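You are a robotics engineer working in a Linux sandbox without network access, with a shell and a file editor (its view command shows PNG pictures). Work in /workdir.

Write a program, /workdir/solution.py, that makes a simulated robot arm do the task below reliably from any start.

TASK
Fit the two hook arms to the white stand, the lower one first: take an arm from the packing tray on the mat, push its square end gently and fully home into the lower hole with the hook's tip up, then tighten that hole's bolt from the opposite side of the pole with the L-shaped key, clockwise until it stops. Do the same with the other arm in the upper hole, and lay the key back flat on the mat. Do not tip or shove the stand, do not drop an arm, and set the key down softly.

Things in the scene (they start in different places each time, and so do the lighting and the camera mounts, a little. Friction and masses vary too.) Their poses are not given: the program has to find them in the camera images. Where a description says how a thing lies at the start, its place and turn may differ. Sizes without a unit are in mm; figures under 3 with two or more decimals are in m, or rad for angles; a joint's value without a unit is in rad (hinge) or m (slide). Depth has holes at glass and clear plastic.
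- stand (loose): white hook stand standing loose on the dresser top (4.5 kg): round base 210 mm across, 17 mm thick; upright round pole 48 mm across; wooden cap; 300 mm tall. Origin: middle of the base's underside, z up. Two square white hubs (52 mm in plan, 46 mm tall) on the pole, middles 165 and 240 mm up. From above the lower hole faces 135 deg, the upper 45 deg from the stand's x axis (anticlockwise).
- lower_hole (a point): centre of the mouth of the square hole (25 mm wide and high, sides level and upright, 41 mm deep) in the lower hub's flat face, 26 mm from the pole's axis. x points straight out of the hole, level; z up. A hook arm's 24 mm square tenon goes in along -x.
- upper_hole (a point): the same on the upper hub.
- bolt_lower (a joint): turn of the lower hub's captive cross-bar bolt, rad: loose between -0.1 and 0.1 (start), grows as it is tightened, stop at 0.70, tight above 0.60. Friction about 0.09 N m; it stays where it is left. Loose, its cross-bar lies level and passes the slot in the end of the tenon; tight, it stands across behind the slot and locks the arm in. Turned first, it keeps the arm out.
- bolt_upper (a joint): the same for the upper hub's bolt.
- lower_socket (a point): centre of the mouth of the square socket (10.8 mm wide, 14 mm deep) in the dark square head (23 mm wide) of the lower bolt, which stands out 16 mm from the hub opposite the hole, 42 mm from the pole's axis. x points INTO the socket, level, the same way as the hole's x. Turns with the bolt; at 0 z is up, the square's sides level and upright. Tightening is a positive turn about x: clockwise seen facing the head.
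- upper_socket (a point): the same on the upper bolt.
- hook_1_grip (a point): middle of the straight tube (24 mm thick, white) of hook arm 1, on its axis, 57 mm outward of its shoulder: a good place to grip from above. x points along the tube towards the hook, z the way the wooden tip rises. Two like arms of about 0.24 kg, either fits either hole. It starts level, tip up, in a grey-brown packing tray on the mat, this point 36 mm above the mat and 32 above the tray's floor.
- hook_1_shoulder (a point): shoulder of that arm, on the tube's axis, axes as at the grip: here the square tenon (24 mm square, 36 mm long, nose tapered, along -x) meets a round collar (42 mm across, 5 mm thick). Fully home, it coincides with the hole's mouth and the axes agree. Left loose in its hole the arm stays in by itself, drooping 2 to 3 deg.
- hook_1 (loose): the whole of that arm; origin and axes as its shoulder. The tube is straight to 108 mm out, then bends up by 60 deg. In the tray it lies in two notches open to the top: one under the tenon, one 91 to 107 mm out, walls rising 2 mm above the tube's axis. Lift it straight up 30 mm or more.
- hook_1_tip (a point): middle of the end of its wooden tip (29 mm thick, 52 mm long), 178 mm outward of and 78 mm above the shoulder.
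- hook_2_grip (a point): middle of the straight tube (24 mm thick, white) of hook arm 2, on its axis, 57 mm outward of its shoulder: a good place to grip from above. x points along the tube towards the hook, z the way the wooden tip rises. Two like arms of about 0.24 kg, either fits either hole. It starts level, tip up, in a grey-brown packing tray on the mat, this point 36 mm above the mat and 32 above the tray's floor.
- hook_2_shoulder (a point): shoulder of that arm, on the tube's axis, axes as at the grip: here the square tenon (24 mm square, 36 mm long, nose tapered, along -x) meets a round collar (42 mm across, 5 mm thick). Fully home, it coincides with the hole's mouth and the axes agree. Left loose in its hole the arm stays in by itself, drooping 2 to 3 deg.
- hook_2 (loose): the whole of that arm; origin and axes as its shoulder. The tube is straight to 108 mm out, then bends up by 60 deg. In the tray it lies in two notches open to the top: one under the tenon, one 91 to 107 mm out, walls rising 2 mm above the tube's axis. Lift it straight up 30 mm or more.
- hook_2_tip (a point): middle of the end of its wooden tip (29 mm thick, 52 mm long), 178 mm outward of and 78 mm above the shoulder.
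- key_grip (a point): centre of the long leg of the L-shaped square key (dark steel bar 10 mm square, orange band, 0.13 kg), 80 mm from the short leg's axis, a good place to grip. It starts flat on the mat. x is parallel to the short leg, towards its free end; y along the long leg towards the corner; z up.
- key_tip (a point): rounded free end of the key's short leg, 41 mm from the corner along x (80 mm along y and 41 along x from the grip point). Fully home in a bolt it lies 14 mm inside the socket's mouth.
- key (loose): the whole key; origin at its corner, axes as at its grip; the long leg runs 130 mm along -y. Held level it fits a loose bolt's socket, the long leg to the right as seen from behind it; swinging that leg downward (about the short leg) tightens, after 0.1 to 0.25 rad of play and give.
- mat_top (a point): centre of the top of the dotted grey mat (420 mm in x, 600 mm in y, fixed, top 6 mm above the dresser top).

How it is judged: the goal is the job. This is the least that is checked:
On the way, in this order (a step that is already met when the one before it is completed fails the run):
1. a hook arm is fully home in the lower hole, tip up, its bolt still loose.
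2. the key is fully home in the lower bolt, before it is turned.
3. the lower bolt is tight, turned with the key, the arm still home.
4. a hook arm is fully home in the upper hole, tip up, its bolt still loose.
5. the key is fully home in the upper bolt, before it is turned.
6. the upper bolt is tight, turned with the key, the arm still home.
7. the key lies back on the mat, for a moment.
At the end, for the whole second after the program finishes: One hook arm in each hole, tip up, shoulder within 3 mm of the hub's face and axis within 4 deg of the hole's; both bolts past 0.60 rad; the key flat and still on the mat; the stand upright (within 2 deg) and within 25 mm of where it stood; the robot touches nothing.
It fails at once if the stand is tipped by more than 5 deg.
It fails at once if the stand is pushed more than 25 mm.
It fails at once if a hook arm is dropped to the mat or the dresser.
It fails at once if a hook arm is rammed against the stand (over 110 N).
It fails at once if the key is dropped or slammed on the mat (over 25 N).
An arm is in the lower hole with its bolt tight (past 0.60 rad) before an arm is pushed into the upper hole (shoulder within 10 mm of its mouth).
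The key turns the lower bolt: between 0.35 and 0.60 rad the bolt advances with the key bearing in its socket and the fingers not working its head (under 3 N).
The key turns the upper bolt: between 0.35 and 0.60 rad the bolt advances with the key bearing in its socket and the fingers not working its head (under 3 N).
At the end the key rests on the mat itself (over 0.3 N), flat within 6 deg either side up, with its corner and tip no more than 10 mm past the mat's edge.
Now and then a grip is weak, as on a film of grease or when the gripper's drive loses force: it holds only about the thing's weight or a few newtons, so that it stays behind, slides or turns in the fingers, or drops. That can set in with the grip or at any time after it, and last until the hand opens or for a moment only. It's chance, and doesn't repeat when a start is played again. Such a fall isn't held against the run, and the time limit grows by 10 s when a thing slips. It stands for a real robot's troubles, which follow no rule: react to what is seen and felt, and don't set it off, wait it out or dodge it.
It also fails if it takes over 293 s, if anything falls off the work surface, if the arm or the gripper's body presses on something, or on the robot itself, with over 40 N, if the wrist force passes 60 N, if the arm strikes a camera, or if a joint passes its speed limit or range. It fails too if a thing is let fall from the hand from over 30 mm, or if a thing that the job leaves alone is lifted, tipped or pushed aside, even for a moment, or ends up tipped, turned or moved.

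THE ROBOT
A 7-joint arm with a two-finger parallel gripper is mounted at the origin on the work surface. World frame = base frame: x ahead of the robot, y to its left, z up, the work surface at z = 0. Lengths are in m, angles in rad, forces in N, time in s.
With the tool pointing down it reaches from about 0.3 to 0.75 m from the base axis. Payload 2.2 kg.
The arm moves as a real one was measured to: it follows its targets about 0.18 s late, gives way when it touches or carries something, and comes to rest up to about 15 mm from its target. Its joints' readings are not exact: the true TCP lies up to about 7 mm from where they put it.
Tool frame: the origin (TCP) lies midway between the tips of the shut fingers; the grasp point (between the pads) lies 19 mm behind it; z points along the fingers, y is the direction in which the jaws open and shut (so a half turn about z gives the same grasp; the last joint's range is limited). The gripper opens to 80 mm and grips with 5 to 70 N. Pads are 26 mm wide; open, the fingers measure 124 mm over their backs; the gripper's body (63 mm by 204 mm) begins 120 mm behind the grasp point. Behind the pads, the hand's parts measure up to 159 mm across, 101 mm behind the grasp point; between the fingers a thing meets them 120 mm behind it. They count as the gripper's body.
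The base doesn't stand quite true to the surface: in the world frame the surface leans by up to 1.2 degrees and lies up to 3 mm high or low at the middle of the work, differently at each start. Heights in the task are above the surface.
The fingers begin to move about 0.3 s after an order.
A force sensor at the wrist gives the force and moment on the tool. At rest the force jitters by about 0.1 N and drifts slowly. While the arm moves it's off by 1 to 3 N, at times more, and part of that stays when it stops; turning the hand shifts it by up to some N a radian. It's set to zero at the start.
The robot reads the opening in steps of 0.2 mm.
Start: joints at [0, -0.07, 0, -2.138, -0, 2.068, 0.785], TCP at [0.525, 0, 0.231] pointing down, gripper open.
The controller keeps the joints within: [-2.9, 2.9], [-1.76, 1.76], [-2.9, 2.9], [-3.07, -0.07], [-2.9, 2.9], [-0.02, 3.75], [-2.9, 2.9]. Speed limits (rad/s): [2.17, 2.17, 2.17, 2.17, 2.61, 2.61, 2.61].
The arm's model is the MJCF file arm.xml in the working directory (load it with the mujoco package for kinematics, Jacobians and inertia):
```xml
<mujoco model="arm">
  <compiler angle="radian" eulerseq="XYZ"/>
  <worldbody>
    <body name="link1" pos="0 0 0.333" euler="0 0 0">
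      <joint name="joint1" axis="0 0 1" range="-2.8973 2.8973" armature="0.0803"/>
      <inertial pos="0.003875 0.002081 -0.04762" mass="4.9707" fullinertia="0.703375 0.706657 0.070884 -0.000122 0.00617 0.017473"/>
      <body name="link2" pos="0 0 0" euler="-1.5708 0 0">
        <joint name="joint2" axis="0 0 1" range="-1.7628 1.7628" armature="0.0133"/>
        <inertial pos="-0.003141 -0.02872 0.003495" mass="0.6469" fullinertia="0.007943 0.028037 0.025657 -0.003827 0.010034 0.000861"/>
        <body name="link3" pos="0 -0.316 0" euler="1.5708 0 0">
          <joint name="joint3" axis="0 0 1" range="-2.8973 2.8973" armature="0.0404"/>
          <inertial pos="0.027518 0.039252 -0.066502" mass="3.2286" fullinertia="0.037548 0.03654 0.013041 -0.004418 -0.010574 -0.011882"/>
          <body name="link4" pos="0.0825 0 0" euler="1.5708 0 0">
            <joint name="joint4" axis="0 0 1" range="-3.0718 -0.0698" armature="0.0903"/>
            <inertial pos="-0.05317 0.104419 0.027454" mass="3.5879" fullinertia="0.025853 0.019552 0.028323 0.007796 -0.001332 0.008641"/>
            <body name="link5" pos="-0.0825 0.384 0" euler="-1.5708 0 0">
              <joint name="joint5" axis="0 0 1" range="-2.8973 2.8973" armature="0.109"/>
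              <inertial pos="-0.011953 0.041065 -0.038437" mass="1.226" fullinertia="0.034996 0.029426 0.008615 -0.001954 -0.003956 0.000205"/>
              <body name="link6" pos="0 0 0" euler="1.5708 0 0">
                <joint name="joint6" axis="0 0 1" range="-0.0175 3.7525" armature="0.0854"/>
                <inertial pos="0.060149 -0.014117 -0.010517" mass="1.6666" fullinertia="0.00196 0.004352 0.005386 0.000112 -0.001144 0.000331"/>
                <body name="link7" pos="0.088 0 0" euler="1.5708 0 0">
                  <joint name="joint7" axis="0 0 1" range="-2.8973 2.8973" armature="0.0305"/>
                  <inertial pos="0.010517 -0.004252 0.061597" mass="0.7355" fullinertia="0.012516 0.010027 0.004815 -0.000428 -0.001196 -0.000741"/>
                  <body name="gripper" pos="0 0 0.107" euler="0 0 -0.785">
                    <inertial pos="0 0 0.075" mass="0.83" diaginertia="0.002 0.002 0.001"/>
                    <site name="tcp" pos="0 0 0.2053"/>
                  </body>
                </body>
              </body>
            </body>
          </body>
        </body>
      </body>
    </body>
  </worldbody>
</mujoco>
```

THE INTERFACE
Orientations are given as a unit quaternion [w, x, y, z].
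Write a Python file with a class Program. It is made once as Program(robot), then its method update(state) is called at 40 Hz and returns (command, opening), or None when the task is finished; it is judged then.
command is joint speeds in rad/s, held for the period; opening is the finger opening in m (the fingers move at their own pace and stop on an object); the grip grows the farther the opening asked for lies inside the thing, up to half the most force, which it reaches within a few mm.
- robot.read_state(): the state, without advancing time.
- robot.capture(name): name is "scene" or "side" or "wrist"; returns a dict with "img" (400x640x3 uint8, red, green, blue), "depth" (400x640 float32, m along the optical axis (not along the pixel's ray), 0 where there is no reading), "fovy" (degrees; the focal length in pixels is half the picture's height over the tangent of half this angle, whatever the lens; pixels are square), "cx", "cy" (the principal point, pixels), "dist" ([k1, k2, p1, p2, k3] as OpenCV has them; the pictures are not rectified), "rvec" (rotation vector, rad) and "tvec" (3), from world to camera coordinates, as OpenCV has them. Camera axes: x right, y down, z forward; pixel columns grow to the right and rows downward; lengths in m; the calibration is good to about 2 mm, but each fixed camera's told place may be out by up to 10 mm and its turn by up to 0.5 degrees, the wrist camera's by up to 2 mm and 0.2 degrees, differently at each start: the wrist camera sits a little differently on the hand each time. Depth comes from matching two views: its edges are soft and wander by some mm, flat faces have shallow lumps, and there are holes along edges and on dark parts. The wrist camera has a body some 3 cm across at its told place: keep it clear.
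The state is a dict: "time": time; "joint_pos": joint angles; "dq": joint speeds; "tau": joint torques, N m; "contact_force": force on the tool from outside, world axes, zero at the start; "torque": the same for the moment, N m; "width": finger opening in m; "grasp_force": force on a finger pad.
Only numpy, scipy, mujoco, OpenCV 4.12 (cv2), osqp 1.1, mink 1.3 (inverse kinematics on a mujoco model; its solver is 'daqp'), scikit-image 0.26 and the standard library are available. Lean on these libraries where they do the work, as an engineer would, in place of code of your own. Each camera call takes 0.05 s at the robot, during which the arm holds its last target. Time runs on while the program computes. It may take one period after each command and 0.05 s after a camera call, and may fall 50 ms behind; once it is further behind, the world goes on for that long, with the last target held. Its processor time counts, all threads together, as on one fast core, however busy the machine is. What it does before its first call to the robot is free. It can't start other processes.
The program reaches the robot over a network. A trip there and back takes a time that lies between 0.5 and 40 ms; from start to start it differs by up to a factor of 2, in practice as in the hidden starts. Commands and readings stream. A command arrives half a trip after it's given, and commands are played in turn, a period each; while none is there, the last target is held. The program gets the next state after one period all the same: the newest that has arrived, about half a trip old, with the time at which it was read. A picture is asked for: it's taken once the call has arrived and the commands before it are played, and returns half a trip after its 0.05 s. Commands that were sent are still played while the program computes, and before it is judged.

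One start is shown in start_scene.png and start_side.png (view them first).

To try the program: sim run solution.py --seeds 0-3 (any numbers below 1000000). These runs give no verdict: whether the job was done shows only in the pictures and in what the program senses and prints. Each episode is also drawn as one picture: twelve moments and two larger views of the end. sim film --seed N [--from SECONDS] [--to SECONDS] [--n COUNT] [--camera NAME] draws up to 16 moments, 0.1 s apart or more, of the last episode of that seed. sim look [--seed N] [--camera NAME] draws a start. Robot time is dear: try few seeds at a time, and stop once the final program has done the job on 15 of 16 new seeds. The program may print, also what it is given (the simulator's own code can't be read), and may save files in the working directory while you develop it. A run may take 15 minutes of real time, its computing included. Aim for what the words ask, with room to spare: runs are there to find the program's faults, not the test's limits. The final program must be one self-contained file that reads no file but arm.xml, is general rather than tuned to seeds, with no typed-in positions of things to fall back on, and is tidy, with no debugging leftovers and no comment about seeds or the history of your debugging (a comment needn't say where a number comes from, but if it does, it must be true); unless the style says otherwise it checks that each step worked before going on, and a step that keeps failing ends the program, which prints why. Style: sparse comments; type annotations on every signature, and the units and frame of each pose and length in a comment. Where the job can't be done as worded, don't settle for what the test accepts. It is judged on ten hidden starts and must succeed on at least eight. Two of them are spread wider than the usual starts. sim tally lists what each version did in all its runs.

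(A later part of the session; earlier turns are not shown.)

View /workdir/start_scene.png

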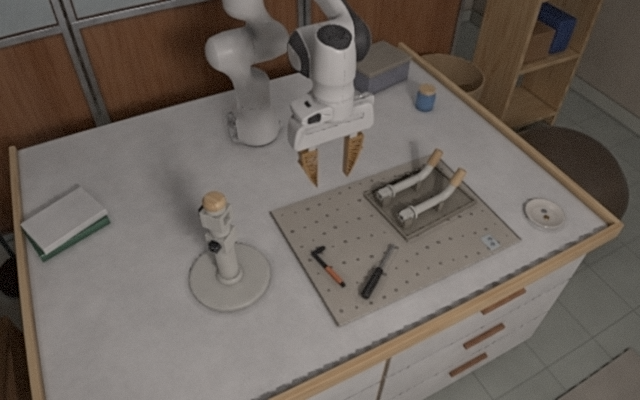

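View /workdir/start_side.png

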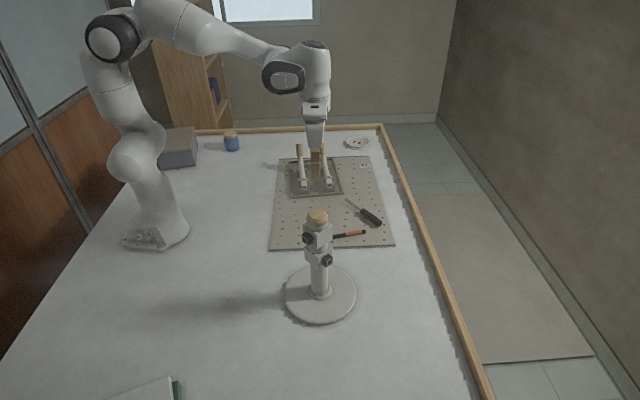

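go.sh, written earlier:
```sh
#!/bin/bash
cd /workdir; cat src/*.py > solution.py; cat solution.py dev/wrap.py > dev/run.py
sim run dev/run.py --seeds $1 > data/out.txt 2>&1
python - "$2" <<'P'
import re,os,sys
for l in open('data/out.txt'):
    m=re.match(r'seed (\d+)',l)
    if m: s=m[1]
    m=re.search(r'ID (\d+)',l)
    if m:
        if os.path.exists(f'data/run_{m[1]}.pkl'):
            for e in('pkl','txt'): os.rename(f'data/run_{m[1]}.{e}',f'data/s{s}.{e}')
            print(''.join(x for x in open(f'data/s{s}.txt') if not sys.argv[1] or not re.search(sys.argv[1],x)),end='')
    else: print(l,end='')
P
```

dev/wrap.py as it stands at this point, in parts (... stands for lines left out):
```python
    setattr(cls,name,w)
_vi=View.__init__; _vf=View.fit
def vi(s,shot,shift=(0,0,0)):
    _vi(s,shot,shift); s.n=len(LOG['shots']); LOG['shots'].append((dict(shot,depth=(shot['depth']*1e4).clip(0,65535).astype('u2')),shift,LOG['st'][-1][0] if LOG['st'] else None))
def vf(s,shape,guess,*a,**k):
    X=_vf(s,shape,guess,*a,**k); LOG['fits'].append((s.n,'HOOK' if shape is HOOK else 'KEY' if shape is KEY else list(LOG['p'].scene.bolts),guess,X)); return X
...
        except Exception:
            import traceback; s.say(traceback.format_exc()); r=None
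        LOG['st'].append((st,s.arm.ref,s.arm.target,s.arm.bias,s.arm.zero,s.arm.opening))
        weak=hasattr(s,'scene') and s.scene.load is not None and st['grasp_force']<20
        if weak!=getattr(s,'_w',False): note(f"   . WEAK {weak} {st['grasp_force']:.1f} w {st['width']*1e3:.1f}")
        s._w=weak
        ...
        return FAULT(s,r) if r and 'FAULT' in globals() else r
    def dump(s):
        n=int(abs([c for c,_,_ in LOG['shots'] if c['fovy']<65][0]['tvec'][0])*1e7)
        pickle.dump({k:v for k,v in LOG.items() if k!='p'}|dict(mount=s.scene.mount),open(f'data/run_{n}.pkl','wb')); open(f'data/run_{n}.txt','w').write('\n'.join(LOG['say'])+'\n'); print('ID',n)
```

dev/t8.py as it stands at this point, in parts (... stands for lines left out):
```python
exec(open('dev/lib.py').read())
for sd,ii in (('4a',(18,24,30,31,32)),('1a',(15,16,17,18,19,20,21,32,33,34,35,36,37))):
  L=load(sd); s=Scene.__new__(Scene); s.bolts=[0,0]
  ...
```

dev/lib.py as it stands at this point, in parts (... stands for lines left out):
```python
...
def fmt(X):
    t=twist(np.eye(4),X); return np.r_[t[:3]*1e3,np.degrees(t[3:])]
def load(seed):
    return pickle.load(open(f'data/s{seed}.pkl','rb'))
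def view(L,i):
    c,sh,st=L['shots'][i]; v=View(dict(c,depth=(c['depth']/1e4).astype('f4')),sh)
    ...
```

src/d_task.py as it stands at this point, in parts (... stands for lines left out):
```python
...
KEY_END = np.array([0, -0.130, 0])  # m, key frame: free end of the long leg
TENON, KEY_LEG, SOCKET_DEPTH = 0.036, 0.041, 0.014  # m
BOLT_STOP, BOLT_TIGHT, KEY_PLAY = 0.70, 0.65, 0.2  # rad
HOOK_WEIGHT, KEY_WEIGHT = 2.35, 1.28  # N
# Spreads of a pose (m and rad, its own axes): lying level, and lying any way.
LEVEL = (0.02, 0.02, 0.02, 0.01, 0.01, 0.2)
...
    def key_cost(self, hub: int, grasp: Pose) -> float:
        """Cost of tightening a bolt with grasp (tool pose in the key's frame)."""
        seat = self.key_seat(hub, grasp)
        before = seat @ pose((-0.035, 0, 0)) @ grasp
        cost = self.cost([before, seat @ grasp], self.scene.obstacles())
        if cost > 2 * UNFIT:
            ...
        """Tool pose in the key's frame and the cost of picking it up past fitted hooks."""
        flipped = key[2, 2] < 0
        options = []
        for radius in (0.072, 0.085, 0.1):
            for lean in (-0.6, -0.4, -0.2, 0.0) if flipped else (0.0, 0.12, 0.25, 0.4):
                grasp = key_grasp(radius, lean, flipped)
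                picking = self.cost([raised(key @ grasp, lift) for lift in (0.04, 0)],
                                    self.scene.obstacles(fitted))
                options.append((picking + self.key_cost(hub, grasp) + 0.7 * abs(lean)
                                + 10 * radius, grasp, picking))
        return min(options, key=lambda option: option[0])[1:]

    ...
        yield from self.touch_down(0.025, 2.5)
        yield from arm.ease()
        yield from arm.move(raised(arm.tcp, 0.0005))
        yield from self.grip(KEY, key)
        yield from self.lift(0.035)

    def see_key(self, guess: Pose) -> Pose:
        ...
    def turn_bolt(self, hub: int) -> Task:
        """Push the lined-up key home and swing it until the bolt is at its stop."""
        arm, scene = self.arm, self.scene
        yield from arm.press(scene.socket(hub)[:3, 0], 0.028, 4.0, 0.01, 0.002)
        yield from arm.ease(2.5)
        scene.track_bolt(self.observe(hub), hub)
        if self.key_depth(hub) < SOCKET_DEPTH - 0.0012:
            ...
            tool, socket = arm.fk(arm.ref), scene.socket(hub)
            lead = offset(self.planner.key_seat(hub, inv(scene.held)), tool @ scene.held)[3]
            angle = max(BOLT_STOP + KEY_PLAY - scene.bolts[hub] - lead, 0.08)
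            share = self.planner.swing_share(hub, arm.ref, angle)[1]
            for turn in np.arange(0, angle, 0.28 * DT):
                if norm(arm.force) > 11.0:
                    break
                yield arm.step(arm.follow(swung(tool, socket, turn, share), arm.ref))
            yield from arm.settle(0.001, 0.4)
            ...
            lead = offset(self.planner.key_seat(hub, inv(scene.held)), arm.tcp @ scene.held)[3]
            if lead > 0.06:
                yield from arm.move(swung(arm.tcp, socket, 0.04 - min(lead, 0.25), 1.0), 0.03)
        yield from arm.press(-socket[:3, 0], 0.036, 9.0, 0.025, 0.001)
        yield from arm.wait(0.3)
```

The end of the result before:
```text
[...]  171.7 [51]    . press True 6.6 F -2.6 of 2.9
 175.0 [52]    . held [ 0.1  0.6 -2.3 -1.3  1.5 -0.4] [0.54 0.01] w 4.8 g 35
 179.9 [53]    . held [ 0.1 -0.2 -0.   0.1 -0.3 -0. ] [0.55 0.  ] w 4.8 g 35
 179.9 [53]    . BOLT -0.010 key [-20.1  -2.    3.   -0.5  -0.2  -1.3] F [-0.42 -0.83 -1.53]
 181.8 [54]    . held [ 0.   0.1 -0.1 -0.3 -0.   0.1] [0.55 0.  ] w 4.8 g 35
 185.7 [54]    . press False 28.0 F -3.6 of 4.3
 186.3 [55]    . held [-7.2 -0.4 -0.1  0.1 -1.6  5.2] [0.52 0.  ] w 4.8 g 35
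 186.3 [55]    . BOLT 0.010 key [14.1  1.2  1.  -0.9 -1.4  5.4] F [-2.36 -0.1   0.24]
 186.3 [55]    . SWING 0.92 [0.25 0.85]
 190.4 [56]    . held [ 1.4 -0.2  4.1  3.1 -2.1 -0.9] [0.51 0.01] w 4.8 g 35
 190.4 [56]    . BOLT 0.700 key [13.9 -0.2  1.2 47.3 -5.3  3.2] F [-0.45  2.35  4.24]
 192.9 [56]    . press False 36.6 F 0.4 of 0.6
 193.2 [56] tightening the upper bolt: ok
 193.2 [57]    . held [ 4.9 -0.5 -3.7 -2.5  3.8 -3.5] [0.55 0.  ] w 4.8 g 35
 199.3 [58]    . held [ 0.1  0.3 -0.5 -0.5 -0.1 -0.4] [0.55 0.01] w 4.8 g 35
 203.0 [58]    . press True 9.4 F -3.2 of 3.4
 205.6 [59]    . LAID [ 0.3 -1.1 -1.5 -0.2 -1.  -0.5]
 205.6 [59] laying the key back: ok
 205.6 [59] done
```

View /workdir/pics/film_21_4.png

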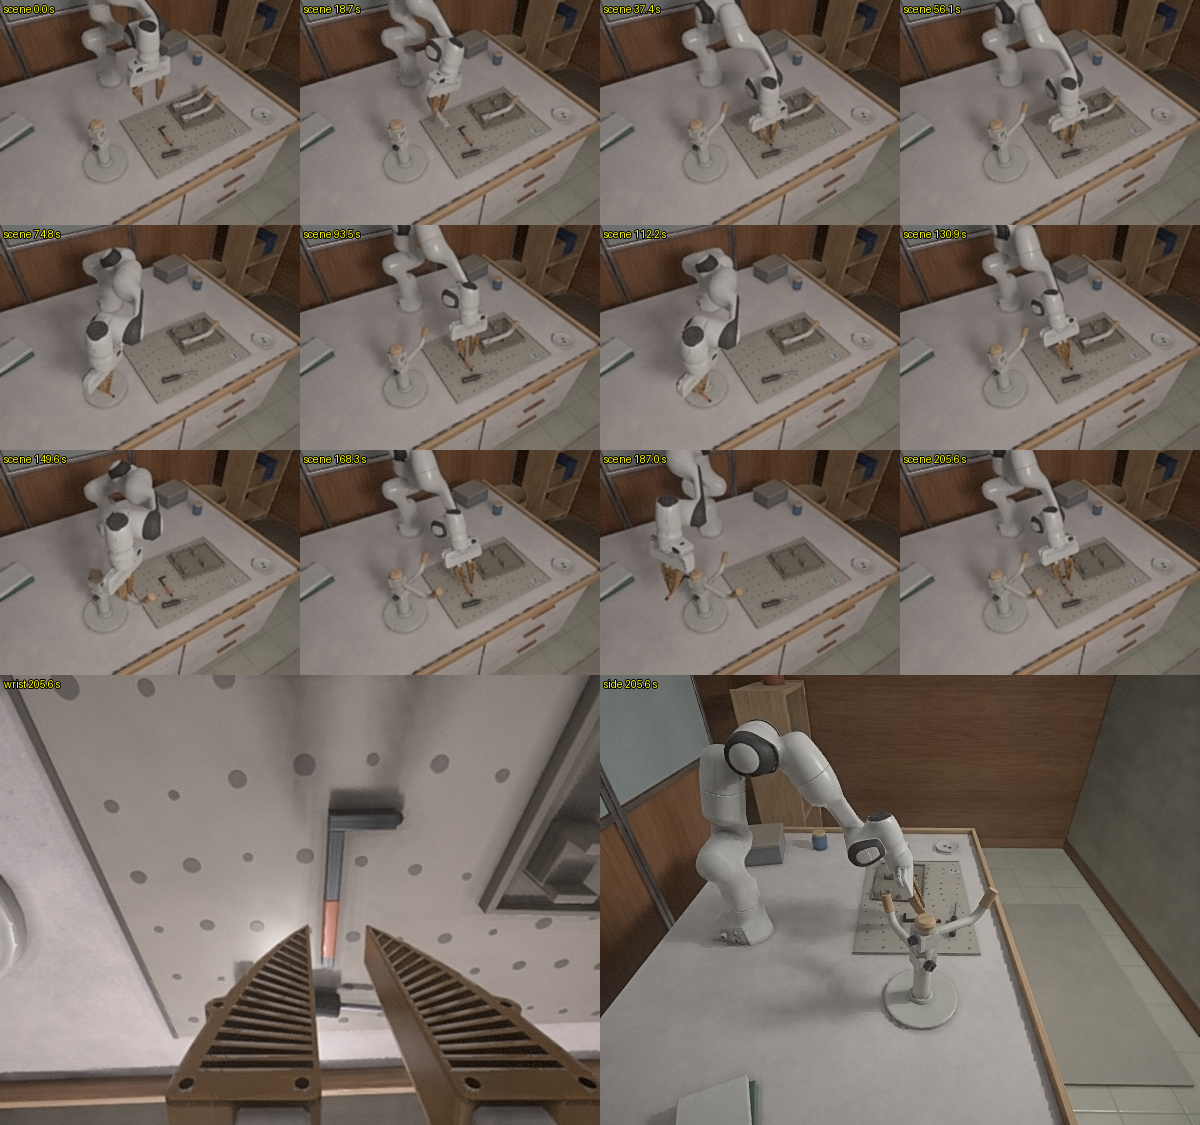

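```bash
cd /workdir; python - <<'E'
exec(open('dev/rep.py').read())
rep('dev/wrap.py',"open(f'data/run_{n}.pkl','wb'));","(g:=__import__('gzip').open(f'data/run_{n}.pkl','wb',1))); g.close();",
"(dict(shot,depth=","(dict(shot,img=cv2.imencode('.jpg',shot['img'],[1,96])[1],depth=")
rep('dev/lib.py',"    return pickle.load(open(f'data/s{seed}.pkl','rb'))","""    import gzip
    try: L=pickle.load(gzip.open(f'data/s{seed}.pkl','rb'))
    except gzip.BadGzipFile: return pickle.load(open(f'data/s{seed}.pkl','rb'))
    for c,_,_ in L['shots']: c['img']=cv2.imdecode(c['img'],1)
    return L""")
rep('src/d_task.py',
'''            share = self.planner.swing_share(hub, arm.ref, angle)[1]
''','''            share = self.planner.swing_share(hub, arm.ref, angle)[1]
            if (1 - share) * angle > 0.15:
                yield from arm.fingers(LIGHT_PINCH)
''','norm(arm.force) > 11.0','norm(arm.force) > 7.5',
'''        yield from arm.press(scene.socket(hub)[:3, 0], 0.028, 4.0, 0.01, 0.002)
        yield from arm.ease(2.5)''','''        yield from arm.press(scene.socket(hub)[:3, 0], 0.026, 4.0, 0.01, 0.002)
        yield from arm.ease(1.8)''',
'''        yield from arm.press(-socket[:3, 0], 0.036''','''        if arm.opening > 0:
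            yield from arm.fingers(0.0)
        yield from arm.press(-socket[:3, 0], 0.036''',
'''        yield from self.grip(KEY, key)
''','''        yield from arm.fingers(LIGHT_PINCH)
        yield from self.grip(KEY, key)
''',
'HOOK_WEIGHT, KEY_WEIGHT =','LIGHT_PINCH = 0.009  # m, opening that holds the key loosely enough for it to pivot\nHOOK_WEIGHT, KEY_WEIGHT =',
'''        for radius in (0.072, 0.085, 0.1):
            for lean in (-0.6, -0.4, -0.2, 0.0) if flipped else (0.0, 0.12, 0.25, 0.4):''','''        for radius in (0.075, 0.09, 0.105):
            for lean in (-0.6, -0.4, -0.2, 0.0) if flipped else (0.0, 0.1, 0.2, 0.4):''',
'''                options.append((picking + self.key_cost(hub, grasp) + 0.7 * abs(lean)
                                + 10 * radius, grasp, picking))''','''                sagged = self.key_seat(hub, grasp) @ pose((-0.03, 0, 0), (0.07, 0, 0)) @ grasp
                cost = (picking + self.key_cost(hub, grasp) + 150 * self.arm.solve(sagged)[1]
                        + 0.7 * abs(lean) + 10 * radius)
                options.append((cost, grasp, picking))''',
'before = seat @ pose((-0.035, 0, 0)) @ grasp','before = seat @ pose((-0.025, 0, 0)) @ grasp')
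E
cat >> dev/wrap.py <<'E'
hookg(Arm,'fingers',lambda s,a,r,pre:f"fingers {a[0]} w {s.state['width']*1e3:.1f} g {s.state['grasp_force']:.1f}")
E
sed -i "s/and st\['grasp_force'\]<20/and st['grasp_force']<20 and all(x[5]==0 for x in LOG['st'][-30:])/" dev/wrap.py
time dev/go.sh 4-7 'route|find'
```

```text
seed 4: ran (193.27 s, 19.0 s of it while the program computed)
  peaks (forces smoothed over 0.04 s; joint_speed as a share of its limit): {'wrist_N': 13.96, 'joint_speed': 0.63}
  printed:
   5.4 [5]    . STAND [ 581.8 -290.6    3.8   -0.8    0.2  -14.8]
   5.4 [5]    . place 73 [536.7  52.4  15.1  -0.8   0.   89.3]
   5.4 [5]    . GRASP key z [ 0.  -0.1 -1. ] r -0.105 pick 0.00 cost 0.83
   5.4 [5]    . GRASP hook z [-0.3   0.   -0.96] cost 0.00
  14.0 [6]    . fingers 0.0 w 21.1 g 35.0
  15.6 [7]    . held [-0.6 -0.2 -0.4 -0.9 -0.3  0.1] [0.4 0. ] w 21.1 g 35
  20.2 [10]    . held [-0.3 -0.   0.1  1.8  0.1  0.1] [0.4 0. ] w 21.1 g 35
  22.9 [13]    . held [-0.  -0.   0.   0.1 -0.   0. ] [0.4 0. ] w 21.1 g 35
  26.6 [13]    . press True 45.0 F -6.7 of 7.0
  27.5 [14]    . collar -0.4 kin -0.4
  28.5 [14]    . fingers 0.055 w 55.0 g 0.0
  29.5 [14] fitting the lower arm: ok
  29.5 [15]    . collar 0.6 kin 19.2
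  29.5 [15]    . SEAT [ 1.1 -0.4  0.1 -0.7  3.2 -0.1]
  29.5 [15] checking that the lower arm is home: ok
  29.5 [15]    . GRASP key z [ 0.  -0.1 -1. ] r -0.090 pick 0.00 cost 0.99
  38.7 [16]    . press True 4.5 F -2.7 of 2.9
  40.5 [16]    . fingers 0.009 w 9.2 g 4.6
  41.1 [16]    . fingers 0.0 w 7.5 g 35.0
  42.5 [17]    . held [ 0.7  0.9 -0.8 -0.5 -0.6 -0.5] [0.62 0.  ] w 7.5 g 35
  48.7 [18]    . held [-0.1 -0.4 -0.2 -0.1 -0.1  0.1] [0.6  0.01] w 7.5 g 35
  48.7 [18]    . BOLT 0.005 key [-21.9 -13.    3.2  -0.6  -0.7   0.6] F [ 0.25  0.04 -1.26]
  51.4 [19]    . held [-0.   0.   0.2  0.2  0.2  0.1] [0.62 0.  ] w 7.5 g 35
  54.5 [19]    . press True 22.9 F -3.9 of 4.3
  55.7 [20]    . held [-0.  -0.   0.6  0.2 -2.5  0. ] [0.56 0.01] w 7.5 g 35
  55.7 [20]    . BOLT 0.005 key [14.8 -0.3  1.5  0.8 -2.5 -0.3] F [-1.31 -1.83  1.16]
  55.7 [20]    . SWING 0.89 [0.74 0.4 ]
  56.4 [20]    . fingers 0.009 w 9.2 g 4.6
  59.5 [21]    . SLIP [ 5.7  0.2 24.9 13.9 -3.6 -3.8] [0.26 0.01] w 9.2 g 5
  59.5 [21]    . BOLT 0.480 key [14.9  4.  -3.9 30.2 -5.2 -4.6] F [3.61 4.86 6.21]
  59.5 [21]    . SWING 0.38 [0.44 0.3 ]
  60.2 [21]    . fingers 0.009 w 9.2 g 5.3
  60.9 [22]    . held [-0.3 -2.6  7.   6.2  0.4  0.2] [0.59 0.  ] w 9.2 g 5
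  60.9 [22]    . BOLT 0.485 key [13.8 -1.6  0.8 36.4 -5.1 -3.9] F [3.94 5.34 6.48]
  60.9 [22]    . SWING 0.27 [0.36 0.3 ]
  61.6 [22]    . fingers 0.009 w 9.2 g 5.3
  62.2 [23]    . held [-0.1  0.  -0.  -0.  -0.7  0. ] [0.56 0.01] w 9.2 g 5
  62.2 [23]    . BOLT 0.485 key [13.6 -1.9  1.1 36.2 -5.8 -4.1] F [4.06 6.2  6.8 ]
  63.7 [23]    . fingers 0.0 w 7.5 g 35.0
  65.3 [23]    . press False 36.1 F -0.9 of 1.2
  65.6 [23] tightening the lower bolt: the bolt stopped at 0.49 rad
  65.6 [24]    . SLIP [ -5.4  -2.6 -16.3 -10.6   4.7   2.8] [0.59 0.01] w 7.5 g 35
  67.7 [25]    . held [-0.1 -0.   0.1  0.3  0.7  0.1] [0.59 0.02] w 7.5 g 35
  67.7 [25]    . BOLT 0.480 key [-18.2   4.6  -1.1  26.8   1.8   0.6] F [-6.9   8.02 -2.74]
  69.6 [26]    . held [-0.  -0.  -0.1 -0.2 -0.2 -0. ] [0.6  0.01] w 7.5 g 35
  71.8 [27]    . held [ 0.1 -0.  -0.1 -0.  -0.  -0. ] [0.59 0.01] w 7.5 g 35
  74.0 [28]    . held [-0.  -0.  -0.  -0.   0.2 -0. ] [0.59 0.02] w 7.5 g 35
  76.2 [29]    . held [-0.   0.   0.1  0.1  0.1  0. ] [0.59 0.01] w 7.5 g 35
  76.2 [29] tightening the lower bolt: it could not be lined up
  76.2 [30]    . held [ 0.  -0.  -0.1  0.1 -0.1  0. ] [0.59 0.01] w 7.5 g 35
  78.2 [31]    . held [ 0.   0.1  0.  -0.   0.1 -0.1] [0.6  0.01] w 7.5 g 35
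  78.2 [31]    . BOLT 0.475 key [-18.9   6.6  -3.3  26.2   1.3  -0.4] F [-6.63  8.47 -2.64]
  80.8 [32]    . held [-0.  -0.1 -0.1 -0.2 -0.1  0.1] [0.59 0.02] w 7.5 g 35
  83.0 [33]    . held [ 0.   0.   0.   0.1 -0.2 -0. ] [0.58 0.02] w 7.5 g 35
  85.2 [34]    . held [-0.  -0.  -0.  -0.1 -0.1  0. ] [0.59 0.  ] w 7.5 g 35
  87.4 [35]    . held [ 0.1 -0.  -0.1  0.   0.1 -0. ] [0.58 0.01] w 7.5 g 35
  91.1 [35]    . press False 26.0 F 0.9 of 7.0
  92.3 [36]    . SLIP [-6.7 -0.3 -6.3 -4.2  0.8  4. ] [0.58 0.  ] w 7.7 g 36
  92.3 [36]    . BOLT 0.485 key [14.9 -0.6  1.5 23.6  0.1  3.7] F [ 1.41 -1.32  3.99]
  92.3 [36]    . SWING 0.49 [0.63 0.2 ]
  93.0 [36]    . fingers 0.009 w 9.2 g 14.0
  94.2 [37]    . held [-4.1  0.2  3.9  2.7 -0.7  2.6] [0.55 0.02] w 9.4 g 16
  94.2 [37]    . BOLT 0.475 key [14.6  0.3  0.6 27.7 -1.1  5.6] F [ 4.04 -1.71  7.54]
  94.2 [37]    . SWING 0.42 [0.57 0.2 ]
  94.9 [37]    . fingers 0.009 w 9.4 g 15.8
  95.6 [38]    . held [-0.1  0.   0.7  0.4 -0.1  0.1] [0.54 0.01] w 9.4 g 16
  95.6 [38]    . BOLT 0.485 key [14.6  0.5  0.3 28.2 -1.3  5.7] F [ 3.93 -1.57  7.64]
  95.6 [38]    . SWING 0.42 [0.56 0.2 ]
  96.3 [38]    . fingers 0.009 w 9.4 g 15.9
  97.0 [39]    . held [ 0.1 -0.   0.2  0.2 -0.2 -0.1] [0.56 0.01] w 9.4 g 15
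  97.0 [39]    . BOLT 0.475 key [14.6  0.4  0.4 28.4 -1.5  5.6] F [ 4.16 -1.24  7.74]
  97.6 [39]    . fingers 0.0 w 7.9 g 35.3
  99.4 [39]    . press True 12.4 F -8.3 of 10.0
  99.7 [39] tightening the lower bolt: the bolt stopped at 0.48 rad
  99.7 [40]    . SLIP [ 8.7 -0.6 -5.1 -3.3  0.8 -5.3] [0.6 0. ] w 7.5 g 35
 105.5 [41]    . held [ 1.2  0.2  0.4  0.2  0.7 -1. ] [0.62 0.  ] w 7.5 g 35
 109.9 [41]    . press True 8.9 F -3.1 of 3.3
 111.4 [41]    . fingers 0.035 w 34.9 g 0.3
 112.4 [42]    . LAID [ 0.5 -1.7 -1.7  0.1  0.1 -0.1]
 112.4 [42] tightening the lower bolt: the key needs a better grip
 112.4 [42]    . GRASP key z [ 0.   -0.39 -0.92] r -0.075 pick 0.00 cost 0.52
 118.3 [43]    . press True 5.4 F -2.5 of 2.8
 120.3 [43]    . fingers 0.009 w 9.0 g 3.3
 120.8 [43]    . fingers 0.0 w 7.1 g 35.1
 122.2 [44]    . held [-0.2  0.4 -0.4  0.1  0.8  0.3] [0.5  0.02] w 7.1 g 35
 129.0 [45]    . held [ 0.2 -0.  -0.1  0.1  0.1 -0.4] [0.51 0.01] w 7.1 g 35
 129.0 [45]    . BOLT 0.485 key [-21.    1.1   1.7  27.3  -0.3  -1.8] F [ 0.29 -0.11 -1.55]
 131.6 [46]    . held [ 0.  -0.  -0.  -0.  -0.1  0.1] [0.51 0.01] w 7.1 g 35
 134.6 [46]    . press True 21.6 F -4.2 of 4.6
 135.7 [47]    . held [-0.3 -0.1  1.3  0.9 -2.2  0.6] [0.47 0.02] w 7.1 g 35
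 135.7 [47]    . BOLT 0.465 key [14.3 -0.2  1.  29.  -2.9 -0.4] F [-0.82 -1.49  0.85]
 135.7 [47]    . SWING 0.40 [0.39 0.4 ]
 136.4 [47]    . fingers 0.009 w 9.0 g 3.2
 138.5 [48]    . SLIP [ 3.3 -0.3 13.8 11.1 -4.2 -2.3] [0.77 0.01] w 9.0 g 3
 138.5 [48]    . BOLT 0.710 key [13.5 -1.4  0.8 49.4 -5.8 -4.1] F [3.07 2.32 5.25]
 139.8 [48]    . fingers 0.0 w 7.1 g 34.9
 140.6 [48]    . WEAK True 20.0 w 5.4
 140.7 [48]    . WEAK False 29.2 w 3.6
 141.8 [48]    . press False 36.0 F -0.0 of 0.1
 142.1 [48] tightening the lower bolt: ok
 142.1 [49] laying the key back: it slipped out of the fingers
 152.3 [53]    . GRASP key z [-0.    0.39  0.92] r -0.105 pick 23.16 cost 1.12
 152.3 [53] laying the key back: a pose is out of the arm's reach
 161.6 [57]    . GRASP key z [-0.    0.39  0.92] r -0.105 pick 23.16 cost 1.12
 161.6 [57] laying the key back: a pose is out of the arm's reach
 171.0 [61]    . GRASP key z [-0.    0.39  0.92] r -0.105 pick 23.09 cost 1.12
 171.0 [61] laying the key back: a pose is out of the arm's reach
 180.3 [65]    . GRASP key z [-0.    0.39  0.92] r -0.105 pick 22.89 cost 1.12
 180.3 [65] laying the key back: a pose is out of the arm's reach
 189.5 [69]    . GRASP key z [-0.    0.39  0.92] r -0.105 pick 22.54 cost 1.12
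 189.5 [69] laying the key back: a pose is out of the arm's reach
 189.5 [69] giving up: laying the key back keeps failing: a pose is out of the arm's reach
seed 5: ran (226.14 s, 16.13 s of it while the program computed)
  peaks (forces smoothed over 0.04 s; joint_speed as a share of its limit): {'wrist_N': 13.41, 'joint_speed': 0.62}
  printed:
   7.1 [6]    . STAND [ 606.1 -264.1   -4.3    0.3   -0.4   -8.5]
   7.1 [6]    . place 23 [403.7  39.   10.9   0.4  -2.   81. ]
   7.1 [6]    . GRASP key z [ 0.  -0.1 -1. ] r -0.105 pick 0.00 cost 0.73
   7.1 [6]    . GRASP hook z [-0.3   0.   -0.96] cost 0.00
  16.1 [7]    . fingers 0.0 w 21.1 g 35.0
  17.7 [8]    . held [-0.8  0.  -0.3 -0.8 -0.3  0.1] [0.39 0.  ] w 21.1 g 35
  19.6 [11]    . held [ 0.1 -0.   0.1  1.8  0.2 -0. ] [0.49 0.  ] w 21.1 g 35
  22.5 [11]    . press True 10.8 F -4.0 of 4.3
  23.8 [11]    . fingers 0.04 w 39.9 g 0.0
  24.8 [11] fitting the lower arm: the arm needs a better grip
  24.8 [11]    . GRASP hook z [-0.1  -0.69 -0.72] cost 0.00
  29.9 [12] fitting the lower arm: the arm is not where it was seen
  33.7 [13]    . GRASP hook z [-0.1   0.82 -0.57] cost inf
  42.7 [14]    . fingers 0.0 w 21.1 g 35.0
  44.4 [15]    . held [-0.7  0.3 -0.5  0.6 -0.1  0. ] [0.56 0.  ] w 21.1 g 35
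  46.2 [18]    . held [-0.  -0.1  0.  -0.2 -0.   0. ] [0.56 0.  ] w 21.1 g 35
  49.5 [18]    . press True 8.4 F -4.3 of 4.8
  50.8 [18]    . fingers 0.04 w 39.9 g 0.0
  51.8 [18] fitting the lower arm: the arm needs a better grip
  51.8 [18]    . GRASP hook z [-0.1   0.72 -0.68] cost 0.00
  57.4 [19]    . fingers 0.0 w 21.1 g 35.0
  58.6 [19]    . WEAK True 19.6 w 20.7
  58.6 [19]    . WEAK False 35.5 w 19.9
  59.1 [20]    . SLIP [-0.3  1.9 -1.5 -9.5  0.2 -0.1] [0.52 0.  ] w 19.4 g 35
  61.0 [23]    . held [ 0.1  0.1 -0.1 -0.9 -0.1 -0. ] [0.53 0.01] w 19.4 g 35
  64.3 [23]    . press True 8.6 F -4.0 of 4.5
  65.4 [23]    . fingers 0.04 w 39.9 g 0.0
  66.4 [23] fitting the lower arm: the arm needs a better grip
  66.4 [23]    . GRASP hook z [-0.1   0.72 -0.68] cost 0.00
  72.2 [24]    . fingers 0.0 w 19.6 g 33.6
  73.8 [25]    . held [-0.7  0.1 -0.5 -0.1 -0.1  0.2] [0.55 0.  ] w 19.6 g 33
  77.6 [28]    . held [-0.1  0.2 -0.3  0.8 -0.  -0. ] [0.55 0.  ] w 19.6 g 33
  79.9 [31]    . held [ 0.   0.1  0.1  0.3  0.1 -0.1] [0.55 0.  ] w 19.6 g 33
  83.7 [31]    . press True 47.6 F -7.0 of 7.2
  84.4 [32]    . collar -0.7 kin -3.3
  85.4 [32]    . fingers 0.055 w 55.0 g 0.0
  86.4 [32] fitting the lower arm: ok
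  87.3 [33]    . collar 0.3 kin 38.6
  87.3 [33]    . SEAT [ 1.6 -0.8 -0.3 -0.2  2.8  0. ]
  87.3 [33] checking that the lower arm is home: ok
  87.3 [33]    . GRASP key z [ 0.  -0.1 -1. ] r -0.105 pick 0.00 cost 0.71
  96.4 [34]    . press True 5.1 F -2.8 of 3.2
  98.2 [34]    . fingers 0.009 w 9.2 g 5.1
  98.8 [34]    . fingers 0.0 w 5.6 g 35.1
 100.2 [35]    . held [ 0.5  0.5 -3.4 -2.  -0.  -0.3] [0.68 0.01] w 5.6 g 35
 106.0 [36]    . held [ 0.   0.   0.   0.1  0.3 -0.2] [0.68 0.01] w 5.6 g 35
 106.0 [36]    . BOLT 0.025 key [-23.   -7.7   0.8  -0.6   0.2  -1.5] F [-0.02 -0.56 -1.43]
 108.8 [37]    . held [-0.2 -0.  -0.2 -0.1 -0.2  0.2] [0.67 0.  ] w 5.6 g 35
 109.7 [38]    . held [-0.  -0.   0.2  0.1  0.4  0.1] [0.68 0.01] w 5.6 g 35
 112.8 [38]    . press False 26.1 F -2.5 of 2.8
 113.3 [39]    . held [-4.8 -0.1  0.2  0.2 -1.4  2.3] [0.59 0.02] w 5.6 g 35
 113.3 [39]    . BOLT 0.025 key [15.   0.3  0.8  1.6 -0.7  2.8] F [-1.52 -0.99 -0.12]
 113.3 [39]    . SWING 0.87 [0.71 0.4 ]
 114.0 [39]    . fingers 0.009 w 9.2 g 5.2
 117.8 [40]    . SLIP [  2.5 -13.2  49.   28.7  -5.8  -2.3] [0.62 0.  ] w 9.2 g 4
 117.8 [40]    . BOLT 0.700 key [14.3 -0.7  0.5 50.5 -5.9 -1.3] F [ 0.55 -1.03  2.59]
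 119.5 [40]    . fingers 0.0 w 5.4 g 35.0
 121.7 [40]    . press False 36.1 F -0.6 of 0.8
 122.0 [40] tightening the lower bolt: ok
 122.0 [41]    . held [ 0.8 -0.2 -7.8 -4.5 -0.8 -0.4] [0.6  0.02] w 5.4 g 35
 138.6 [42]    . held [-0.8  0.2 -0.6 -0.5  0.1  0.3] [0.62 0.01] w 5.4 g 35
 142.3 [42]    . press True 8.2 F -2.1 of 2.3
 143.8 [42]    . press True 1.4 F -7.0 of 7.7
 145.8 [42]    . fingers 0.035 w 34.9 g 1.3
 146.8 [43]    . LAID [ 1.5 -0.8 -0.3  0.6  0.3 -0.7]
 146.8 [43] laying the key back: ok
 146.8 [43]    . GRASP hook z [-0.1  0.  -1. ] cost 0.18
 154.5 [44]    . fingers 0.0 w 19.4 g 35.0
 156.1 [45]    . held [ 0.  -0.5 -0.1  0.1 -0.1  0.3] [0.33 0.  ] w 19.4 g 35
 159.2 [48]    . held [ 0.  -0.  -0.1  1.4 -0.  -0.1] [0.34 0.  ] w 19.4 g 35
 161.9 [51]    . held [ 0.   0.1 -0.  -0.2 -0.  -0.1] [0.34 0.01] w 19.4 g 35
 165.8 [51]    . press True 45.4 F -7.7 of 8.0
 167.0 [52]    . collar -0.8 kin -0.4
 168.0 [52]    . fingers 0.055 w 55.0 g 0.0
 169.0 [52] fitting the upper arm: ok
 169.9 [53]    . collar -1.2 kin 40.8
 169.9 [53]    . SEAT [-2.1  0.8  0.2 -0.   3.1  2.5]
 169.9 [53] checking that the upper arm is home: ok
 169.9 [53]    . GRASP key z [ 0.   -0.2  -0.98] r -0.075 pick 0.00 cost 0.53
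 180.6 [54]    . press True 5.1 F -2.4 of 2.6
 182.5 [54]    . fingers 0.009 w 9.2 g 4.6
 183.0 [54]    . fingers 0.0 w 5.4 g 35.0
 184.4 [55]    . held [-0.1  0.3 -1.1 -0.5  1.3  0.2] [0.5  0.01] w 5.4 g 35
 190.0 [56]    . held [ 0.1 -0.1 -0.1 -0.   0.  -0.3] [0.47 0.  ] w 5.4 g 35
 190.0 [56]    . BOLT 0.090 key [-20.1  -4.3   3.4  -0.5  -0.1  -2. ] F [ 0.03  0.48 -1.24]
 192.6 [57]    . held [ 0.1  0.  -0.1  0.  -0.3 -0.2] [0.47 0.01] w 5.4 g 35
 196.2 [57]    . press False 26.0 F -4.0 of 4.3
 197.0 [58]    . held [-4.2 -0.2  0.5  0.3 -2.   3.6] [0.48 0.  ] w 5.4 g 35
 197.0 [58]    . BOLT 0.080 key [14.3 -0.   1.6  5.3 -2.2  3.2] F [-1.58  1.33  0.2 ]
 197.0 [58]    . SWING 0.81 [0.39 0.55]
 197.8 [58]    . fingers 0.009 w 9.2 g 5.0
 201.3 [59]    . SLIP [ 2.8 -1.9 21.2 17.1 -4.2 -1.9] [0.52 0.  ] w 9.2 g 4
 201.3 [59]    . BOLT 0.675 key [13.7 -0.9  1.6 48.2 -6.3  0.4] F [1.64 1.69 4.94]
 202.9 [59]    . fingers 0.0 w 5.0 g 35.1
 204.5 [59]    . press False 36.5 F 0.0 of 0.7
 204.8 [59] tightening the upper bolt: ok
 204.8 [60]    . held [ 0.7 -0.3 -3.9 -3.1  0.1 -0.7] [0.43 0.  ] w 5.2 g 35
 216.1 [61]    . held [-0.2  0.3 -0.2 -0.3 -0.1  0. ] [0.43 0.01] w 5.2 g 35
 219.3 [61]    . press True 8.8 F -1.9 of 2.0
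 220.7 [61]    . press True 0.9 F -6.8 of 7.2
 222.6 [61]    . fingers 0.035 w 34.9 g 0.8
 223.6 [62]    . LAID [ 2.1 -0.9 -0.1  0.7 -0.  -1.4]
 223.6 [62] laying the key back: ok
 223.6 [62] done
seed 6: ran (175.32 s, 9.38 s of it while the program computed)
  peaks (forces smoothed over 0.04 s; joint_speed as a share of its limit): {'wrist_N': 9.17, 'joint_speed': 0.62}
  printed:
   5.3 [5]    . STAND [ 530.7 -293.2    5.4   -0.3    0.4    8.6]
   5.3 [5]    . place 51 [428.6  21.2  19.6  -0.4   1.3  83.8]
   5.3 [5]    . GRASP key z [ 0. -0. -1.] r -0.090 pick 0.00 cost 0.11
   5.3 [5]    . GRASP hook z [-0.2   0.   -0.98] cost 0.00
  14.5 [6]    . fingers 0.0 w 19.6 g 35.0
  16.1 [7]    . held [-0.1 -0.8 -0.5 -0.4 -0.1  0.1] [0.36 0.  ] w 19.6 g 35
  19.7 [10]    . held [-0.1  0.   0.1  1.4  0.   0.1] [0.35 0.  ] w 19.6 g 35
  22.0 [13]    . held [ 0.1  0.1 -0.  -1.2 -0.1 -0.2] [0.35 0.  ] w 19.6 g 35
  23.1 [14]    . held [-0.1 -0.  -0.  -0.3  0.1  0.1] [0.35 0.  ] w 19.6 g 35
  26.8 [14]    . press True 44.6 F -6.8 of 7.3
  27.5 [15]    . collar -0.6 kin -0.5
  28.5 [15]    . fingers 0.055 w 55.0 g 0.0
  29.5 [15] fitting the lower arm: ok
  30.1 [16]    . collar 0.1 kin 23.7
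  30.1 [16]    . SEAT [ 0.7 -0.2 -0.1 -0.   3.2 -0. ]
  30.1 [16] checking that the lower arm is home: ok
  30.1 [16]    . GRASP key z [ 0. -0. -1.] r -0.090 pick 0.00 cost 0.10
  37.9 [17]    . press True 6.4 F -2.7 of 2.8
  39.8 [17]    . fingers 0.009 w 9.2 g 5.3
  40.3 [17]    . fingers 0.0 w 5.9 g 35.0
  41.7 [18]    . held [-0.6  0.1 -2.4 -1.5 -0.6  0.4] [0.62 0.01] w 5.9 g 35
  47.0 [19]    . held [ 0.6 -0.1 -0.1 -0.   0.1 -0.3] [0.58 0.02] w 5.9 g 35
  47.0 [19]    . BOLT 0.040 key [-24.9  -5.6   5.8  -0.3  -0.   -1.8] F [-1.11 -0.66 -1.46]
  49.5 [20]    . held [ 0.1  0.  -0.1 -0.1 -0.3 -0.1] [0.59 0.03] w 5.9 g 35
  52.6 [20]    . press False 26.1 F -3.0 of 3.5
  53.2 [21]    . held [-4.5 -0.1  0.8  0.6 -1.5  2.7] [0.5 0. ] w 5.9 g 35
  53.2 [21]    . BOLT 0.060 key [15.1  0.   1.5  2.7 -1.8  2.7] F [-1.94 -0.12  0.15]
  53.2 [21]    . SWING 0.85 [0.12 1.  ]
  57.0 [22]    . held [ 2.8 -0.2  0.2  0.  -0.5 -1.7] [0.55 0.01] w 5.9 g 35
  57.0 [22]    . BOLT 0.700 key [14.3 -0.7  0.6 51.7 -2.1 -0.7] F [-0.47 -1.4   0.61]
  60.0 [22]    . press False 36.2 F -0.2 of 0.6
  60.3 [22] tightening the lower bolt: ok
  60.3 [23]    . held [ 1.6  0.  -0.5 -0.3  1.9 -0.8] [0.58 0.02] w 5.9 g 35
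  65.3 [24]    . held [-0.3  0.3 -0.4 -0.2 -0.  -0. ] [0.62 0.  ] w 5.9 g 35
  70.0 [24]    . press True 8.8 F -3.4 of 3.5
  71.6 [24]    . fingers 0.035 w 34.9 g 0.4
  72.6 [25]    . LAID [ 0.6 -0.9 -2.6 -0.6 -1.4 -0.5]
  72.6 [25] laying the key back: ok
  72.6 [25]    . GRASP hook z [-0.2   0.   -0.98] cost 0.02
  81.1 [26]    . fingers 0.0 w 19.6 g 35.0
  82.8 [27]    . held [ 0.1 -0.5 -0.4 -0.2 -0.2  0.1] [0.34 0.  ] w 19.6 g 35
  85.9 [30]    . held [-0.   0.5 -0.   1.3 -0.  -0.3] [0.36 0.  ] w 19.6 g 35
  88.0 [33]    . held [ 0.1  0.2 -0.   0.4 -0.  -0.2] [0.35 0.  ] w 19.6 g 35
  91.9 [33]    . press True 45.3 F -7.9 of 8.0
  92.9 [34]    . collar -0.7 kin -0.4
  93.9 [34]    . fingers 0.055 w 55.0 g 0.0
  94.9 [34] fitting the upper arm: ok
  95.5 [35]    . collar 42.5 kin 16.5
  99.0 [35]    . fingers 0.0 w 19.9 g 34.9
 104.8 [35]    . press True 12.1 F -8.0 of 8.3
 106.8 [35]    . fingers 0.055 w 55.0 g 0.0
 107.8 [35] checking that the upper arm is home: it stood 35.9 mm out
 107.8 [36]    . collar None kin 38.4
 107.8 [36]    . SEAT [-4.1 -0.6 -1.4 -1.1  2.1 -1.8]
 107.8 [36] checking that the upper arm is home: ok
 107.8 [36]    . GRASP key z [ 0.   -0.39 -0.92] r -0.090 pick 0.01 cost 0.14
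 123.2 [37]    . press True 10.3 F -2.7 of 2.9
 125.1 [37]    . fingers 0.009 w 9.2 g 4.2
 125.7 [37]    . fingers 0.0 w 4.8 g 35.1
 127.1 [38]    . held [-0.   1.6 -3.6 -1.7 -0.1  0.6] [0.58 0.01] w 4.8 g 35
 136.4 [39]    . held [ 0.3  0.3 -0.   0.   0.3 -0.2] [0.52 0.  ] w 4.8 g 35
 136.4 [39]    . BOLT 0.015 key [ -9.2 -13.    5.9   0.7  -1.1   5.1] F [-0.32  0.45 -1.41]
 138.4 [40]    . held [-2.1  0.   0.4  0.2  0.1  1.5] [0.55 0.01] w 4.8 g 35
 140.2 [41]    . held [ 2.  -0.1 -0.4 -0.3 -0.1 -1.2] [0.51 0.01] w 4.8 g 35
 141.0 [42]    . held [ 0.   0.  -0.  -0.1 -0.1 -0.1] [0.52 0.01] w 4.8 g 35
 144.3 [42]    . press False 26.0 F -2.5 of 2.7
 144.8 [43]    . held [-5.8  0.   0.   0.2 -1.5  3.3] [0.48 0.  ] w 4.8 g 35
 144.8 [43]    . BOLT 0.035 key [14.4  0.9  1.3  0.9 -1.5  3.2] F [-1.65  0.23  0.2 ]
 144.8 [43]    . SWING 0.89 [0.35 0.7 ]
 145.6 [43]    . fingers 0.009 w 9.0 g 4.8
 149.1 [44]    . SLIP [ 2.  -2.2 19.6 13.1 -3.5 -1.7] [0.72 0.01] w 9.0 g 4
 149.1 [44]    . BOLT 0.705 key [14.2 -0.4  0.7 49.8 -5.  -0.3] F [-0.46 -0.61  2.31]
 150.7 [44]    . fingers 0.0 w 4.4 g 34.9
 152.3 [44]    . press False 36.4 F -0.2 of 0.5
 152.6 [44] tightening the upper bolt: ok
 152.6 [45]    . SLIP [ 3.1 -0.7 -7.8 -5.3 -0.4 -1.5] [0.54 0.02] w 4.6 g 35
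 165.0 [46]    . held [-0.   0.2 -0.6 -0.5 -0.1 -0.2] [0.54 0.01] w 4.6 g 35
 168.6 [46]    . press True 10.8 F -2.0 of 2.0
 170.1 [46]    . press True 0.8 F -6.6 of 7.0
 172.1 [46]    . fingers 0.035 w 34.9 g 0.6
 173.1 [47]    . LAID [-0.1 -1.4 -1.9 -0.2 -1.6  0.3]
 173.1 [47] laying the key back: ok
 173.1 [47] done
seed 7: ran (177.72 s, 10.84 s of it while the program computed)
  peaks (forces smoothed over 0.04 s; joint_speed as a share of its limit): {'wrist_N': 9.85, 'joint_speed': 0.62}
  printed:
   5.3 [5]    . STAND [ 491.6 -259.8    1.2    0.4   -0.8   -7.3]
   5.3 [5]    . place 44 [519.1  -3.2  16.9  -0.5  -1.8 100.3]
   5.3 [5]    . GRASP key z [ 0. -0. -1.] r -0.090 pick 0.00 cost 0.24
   5.3 [5]    . GRASP hook z [-0.2   0.   -0.98] cost 0.00
  15.5 [6]    . fingers 0.0 w 21.1 g 35.0
  17.2 [7]    . held [-0.3 -0.8 -0.9 -0.2 -0.2  0.2] [0.39 0.  ] w 21.1 g 35
  19.4 [10]    . held [-0.   0.  -0.1 -1.7 -0.2  0.1] [0.5 0. ] w 21.1 g 35
  24.4 [10]    . press True 19.9 F -4.0 of 4.0
  25.5 [10]    . fingers 0.04 w 39.9 g 0.0
  26.5 [10] fitting the lower arm: the arm needs a better grip
  26.5 [10]    . GRASP hook z [-0.2  -0.68 -0.7 ] cost 0.00
  30.5 [11] fitting the lower arm: the arm is not where it was seen
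  34.4 [12]    . GRASP hook z [-0.3   0.   -0.96] cost 0.00
  43.0 [13]    . fingers 0.0 w 21.1 g 35.0
  44.6 [14]    . held [-0.2 -0.9 -0.9 -1.3 -0.2  0.3] [0.4 0. ] w 21.1 g 35
  49.1 [17]    . held [-0.2 -0.   0.1  0.9  0.   0. ] [0.4  0.01] w 21.1 g 35
  51.1 [20]    . held [-0.1  0.1 -0.  -0.2 -0.1 -0.1] [0.4 0. ] w 21.1 g 35
  54.8 [20]    . press True 44.9 F -6.9 of 7.2
  55.5 [21]    . collar -0.5 kin -0.6
  56.5 [21]    . fingers 0.055 w 55.0 g 0.0
  57.5 [21] fitting the lower arm: ok
  57.5 [22]    . collar 0.8 kin 17.8
  57.5 [22]    . SEAT [ 1.2 -0.4 -0.3 -0.3  3.   0.5]
  57.5 [22] checking that the lower arm is home: ok
  57.5 [22]    . GRASP key z [ 0. -0. -1.] r -0.090 pick 0.00 cost 0.25
  66.7 [23]    . press True 5.7 F -2.2 of 2.5
  68.5 [23]    . fingers 0.009 w 9.2 g 4.8
  69.0 [23]    . fingers 0.0 w 7.5 g 35.0
  70.4 [24]    . held [ 0.5  0.2 -0.7 -0.4 -0.4  0.1] [0.6  0.01] w 7.5 g 35
  75.8 [25]    . held [ 0.6  0.2  0.   0.1  0.6 -0.2] [0.53 0.02] w 7.5 g 35
  75.8 [25]    . BOLT -0.100 key [-21.   -9.3   4.1  -0.    0.4  -1.5] F [-0.37 -0.11 -1.15]
  78.5 [26] tightening the lower bolt: it cannot be made out between the fingers
  78.5 [27]    . held [-0.1 -0.1  0.   0.  -0.2  0.2] [0.46 0.02] w 7.5 g 35
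  80.7 [28]    . held [-0.1  0.1 -0.  -0.1  0.1  0. ] [0.56 0.02] w 7.5 g 35
  80.7 [28]    . BOLT -0.100 key [-24.9  -1.    0.7  -5.8  -0.1  -0.1] F [-0.44  0.01 -1.37]
  82.4 [29]    . held [ 0.2  0.  -0.   0.  -0.1 -0.1] [0.54 0.02] w 7.5 g 35
  86.0 [29]    . press True 24.0 F -4.3 of 4.5
  86.8 [30]    . held [-0.9 -0.4  0.3  0.2 -1.7  0.2] [0.52 0.02] w 7.5 g 35
  86.8 [30]    . BOLT -0.080 key [15.1 -0.2  0.9 -5.6 -1.4  0.2] F [-1.55  0.03  0.62]
  86.8 [30]    . SWING 1.00 [0.24 1.  ]
  91.2 [31]    . held [ 1.6 -0.1  1.3  0.9 -1.3 -1.1] [0.56 0.  ] w 7.5 g 35
  91.2 [31]    . BOLT 0.690 key [14.2 -1.7  0.5 52.5 -2.1 -2.7] F [ 3.51 -2.77  1.6 ]
  94.4 [31]    . press False 36.3 F -0.2 of 0.3
  94.7 [31] tightening the lower bolt: ok
  94.7 [32]    . held [-1.7  0.1 -0.9 -0.8  1.7  1.2] [0.6  0.02] w 7.5 g 35
  99.6 [33]    . held [ 0.4  0.3  0.   0.1  0.4 -0.2] [0.58 0.03] w 7.5 g 35
 103.9 [33]    . press True 9.3 F -3.2 of 3.4
 105.5 [33]    . fingers 0.035 w 34.9 g 0.0
 106.5 [34]    . LAID [-1.1 -0.8 -3.  -0.3 -0.8  0.6]
 106.5 [34] laying the key back: ok
 106.5 [34]    . GRASP hook z [-0.1  0.  -1. ] cost 0.16
 115.4 [35]    . fingers 0.0 w 21.1 g 35.0
 117.1 [36]    . held [-0.3 -0.3 -0.4  1.3 -0.1  0.3] [0.39 0.  ] w 21.1 g 35
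 120.0 [39]    . held [ 0.2  0.4 -0.1 -0.9 -0.  -0.2] [0.39 0.  ] w 21.1 g 35
 122.1 [42]    . held [ 0.   0.  -0.1  0.1 -0.1 -0.1] [0.39 0.  ] w 21.1 g 35
 126.0 [42]    . press True 44.7 F -8.0 of 8.4
 127.1 [43]    . collar -1.1 kin -0.6
 128.1 [43]    . fingers 0.055 w 55.0 g 0.0
 129.1 [43] fitting the upper arm: ok
 130.0 [44]    . collar -1.2 kin 40.3
 130.0 [44]    . SEAT [-1.6  4.4 -0.4  0.1  2.7 -0.2]
 130.0 [44] checking that the upper arm is home: ok
 130.0 [44]    . GRASP key z [ 0.  -0.1 -1. ] r -0.075 pick 0.00 cost 0.17
 140.2 [45]    . press True 6.9 F -2.7 of 2.9
 142.1 [45]    . fingers 0.009 w 9.2 g 4.4
 142.6 [45]    . fingers 0.0 w 7.5 g 35.0
 144.0 [46]    . held [ 0.5  1.1 -0.5 -0.1  0.3 -0.7] [0.51 0.02] w 7.5 g 35
 148.7 [47]    . held [-0.1  0.2  0.  -0.   0.3  0.1] [0.49 0.01] w 7.5 g 35
 148.7 [47]    . BOLT 0.000 key [-16.9  -9.1   4.1  -0.5  -0.    0.1] F [ 0.09  0.79 -1.12]
 150.9 [48]    . held [ 0.1 -0.2 -0.   0.  -0.  -0.1] [0.5  0.01] w 7.5 g 35
 154.5 [48]    . press True 24.0 F -4.9 of 5.0
 155.4 [49]    . held [-0.8 -0.7 -0.2 -0.4 -2.3  1.4] [0.46 0.  ] w 7.5 g 35
 155.4 [49]    . BOLT -0.005 key [14.1 -0.1  1.9 -0.9 -2.4  0.9] F [-0.69  0.81  0.01]
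 155.4 [49]    . SWING 0.92 [0.14 0.85]
 159.5 [50]    . held [ 1.9  0.1  4.   3.2 -1.2 -1.3] [0.45 0.  ] w 7.5 g 35
 159.5 [50]    . BOLT 0.660 key [12.3 -0.7  1.5 47.5 -2.8 -0.8] F [ 3.88 -1.4   2.56]
 159.5 [50]    . SWING 0.08 [0.01 0.85]
 160.3 [51]    . held [ 0.4  0.1  1.8  1.4 -1.1 -0.6] [0.46 0.  ] w 7.5 g 35
 160.3 [51]    . BOLT 0.715 key [12.1 -1.2  1.1 53.1 -3.4 -2.2] F [ 3.36 -2.94  3.26]
 163.3 [51]    . press False 36.6 F 0.0 of 0.1
 163.7 [51] tightening the upper bolt: ok
 163.7 [52]    . held [-1.8 -0.1 -1.2 -0.9  2.2  1.3] [0.48 0.01] w 7.5 g 35
 169.4 [53]    . held [ 0.1  0.4 -0.1 -0.3 -0.1 -0.6] [0.5  0.03] w 7.5 g 35
 172.9 [53]    . press True 9.6 F -3.1 of 3.3
 174.5 [53]    . fingers 0.035 w 34.9 g 0.4
 175.5 [54]    . LAID [-0.9 -1.7 -2.1 -0.2 -0.4  0.9]
 175.5 [54] laying the key back: ok
 175.5 [54] done
seed 4 drawn, picture: /workdir/pics/film_25_4.png
seed 5 drawn, picture: /workdir/pics/film_25_5.png
seed 6 drawn, picture: /workdir/pics/film_25_6.png
seed 7 drawn, picture: /workdir/pics/film_25_7.png
4 run

real	5m8.619s
user	0m0.058s
sys	0m0.031s
```

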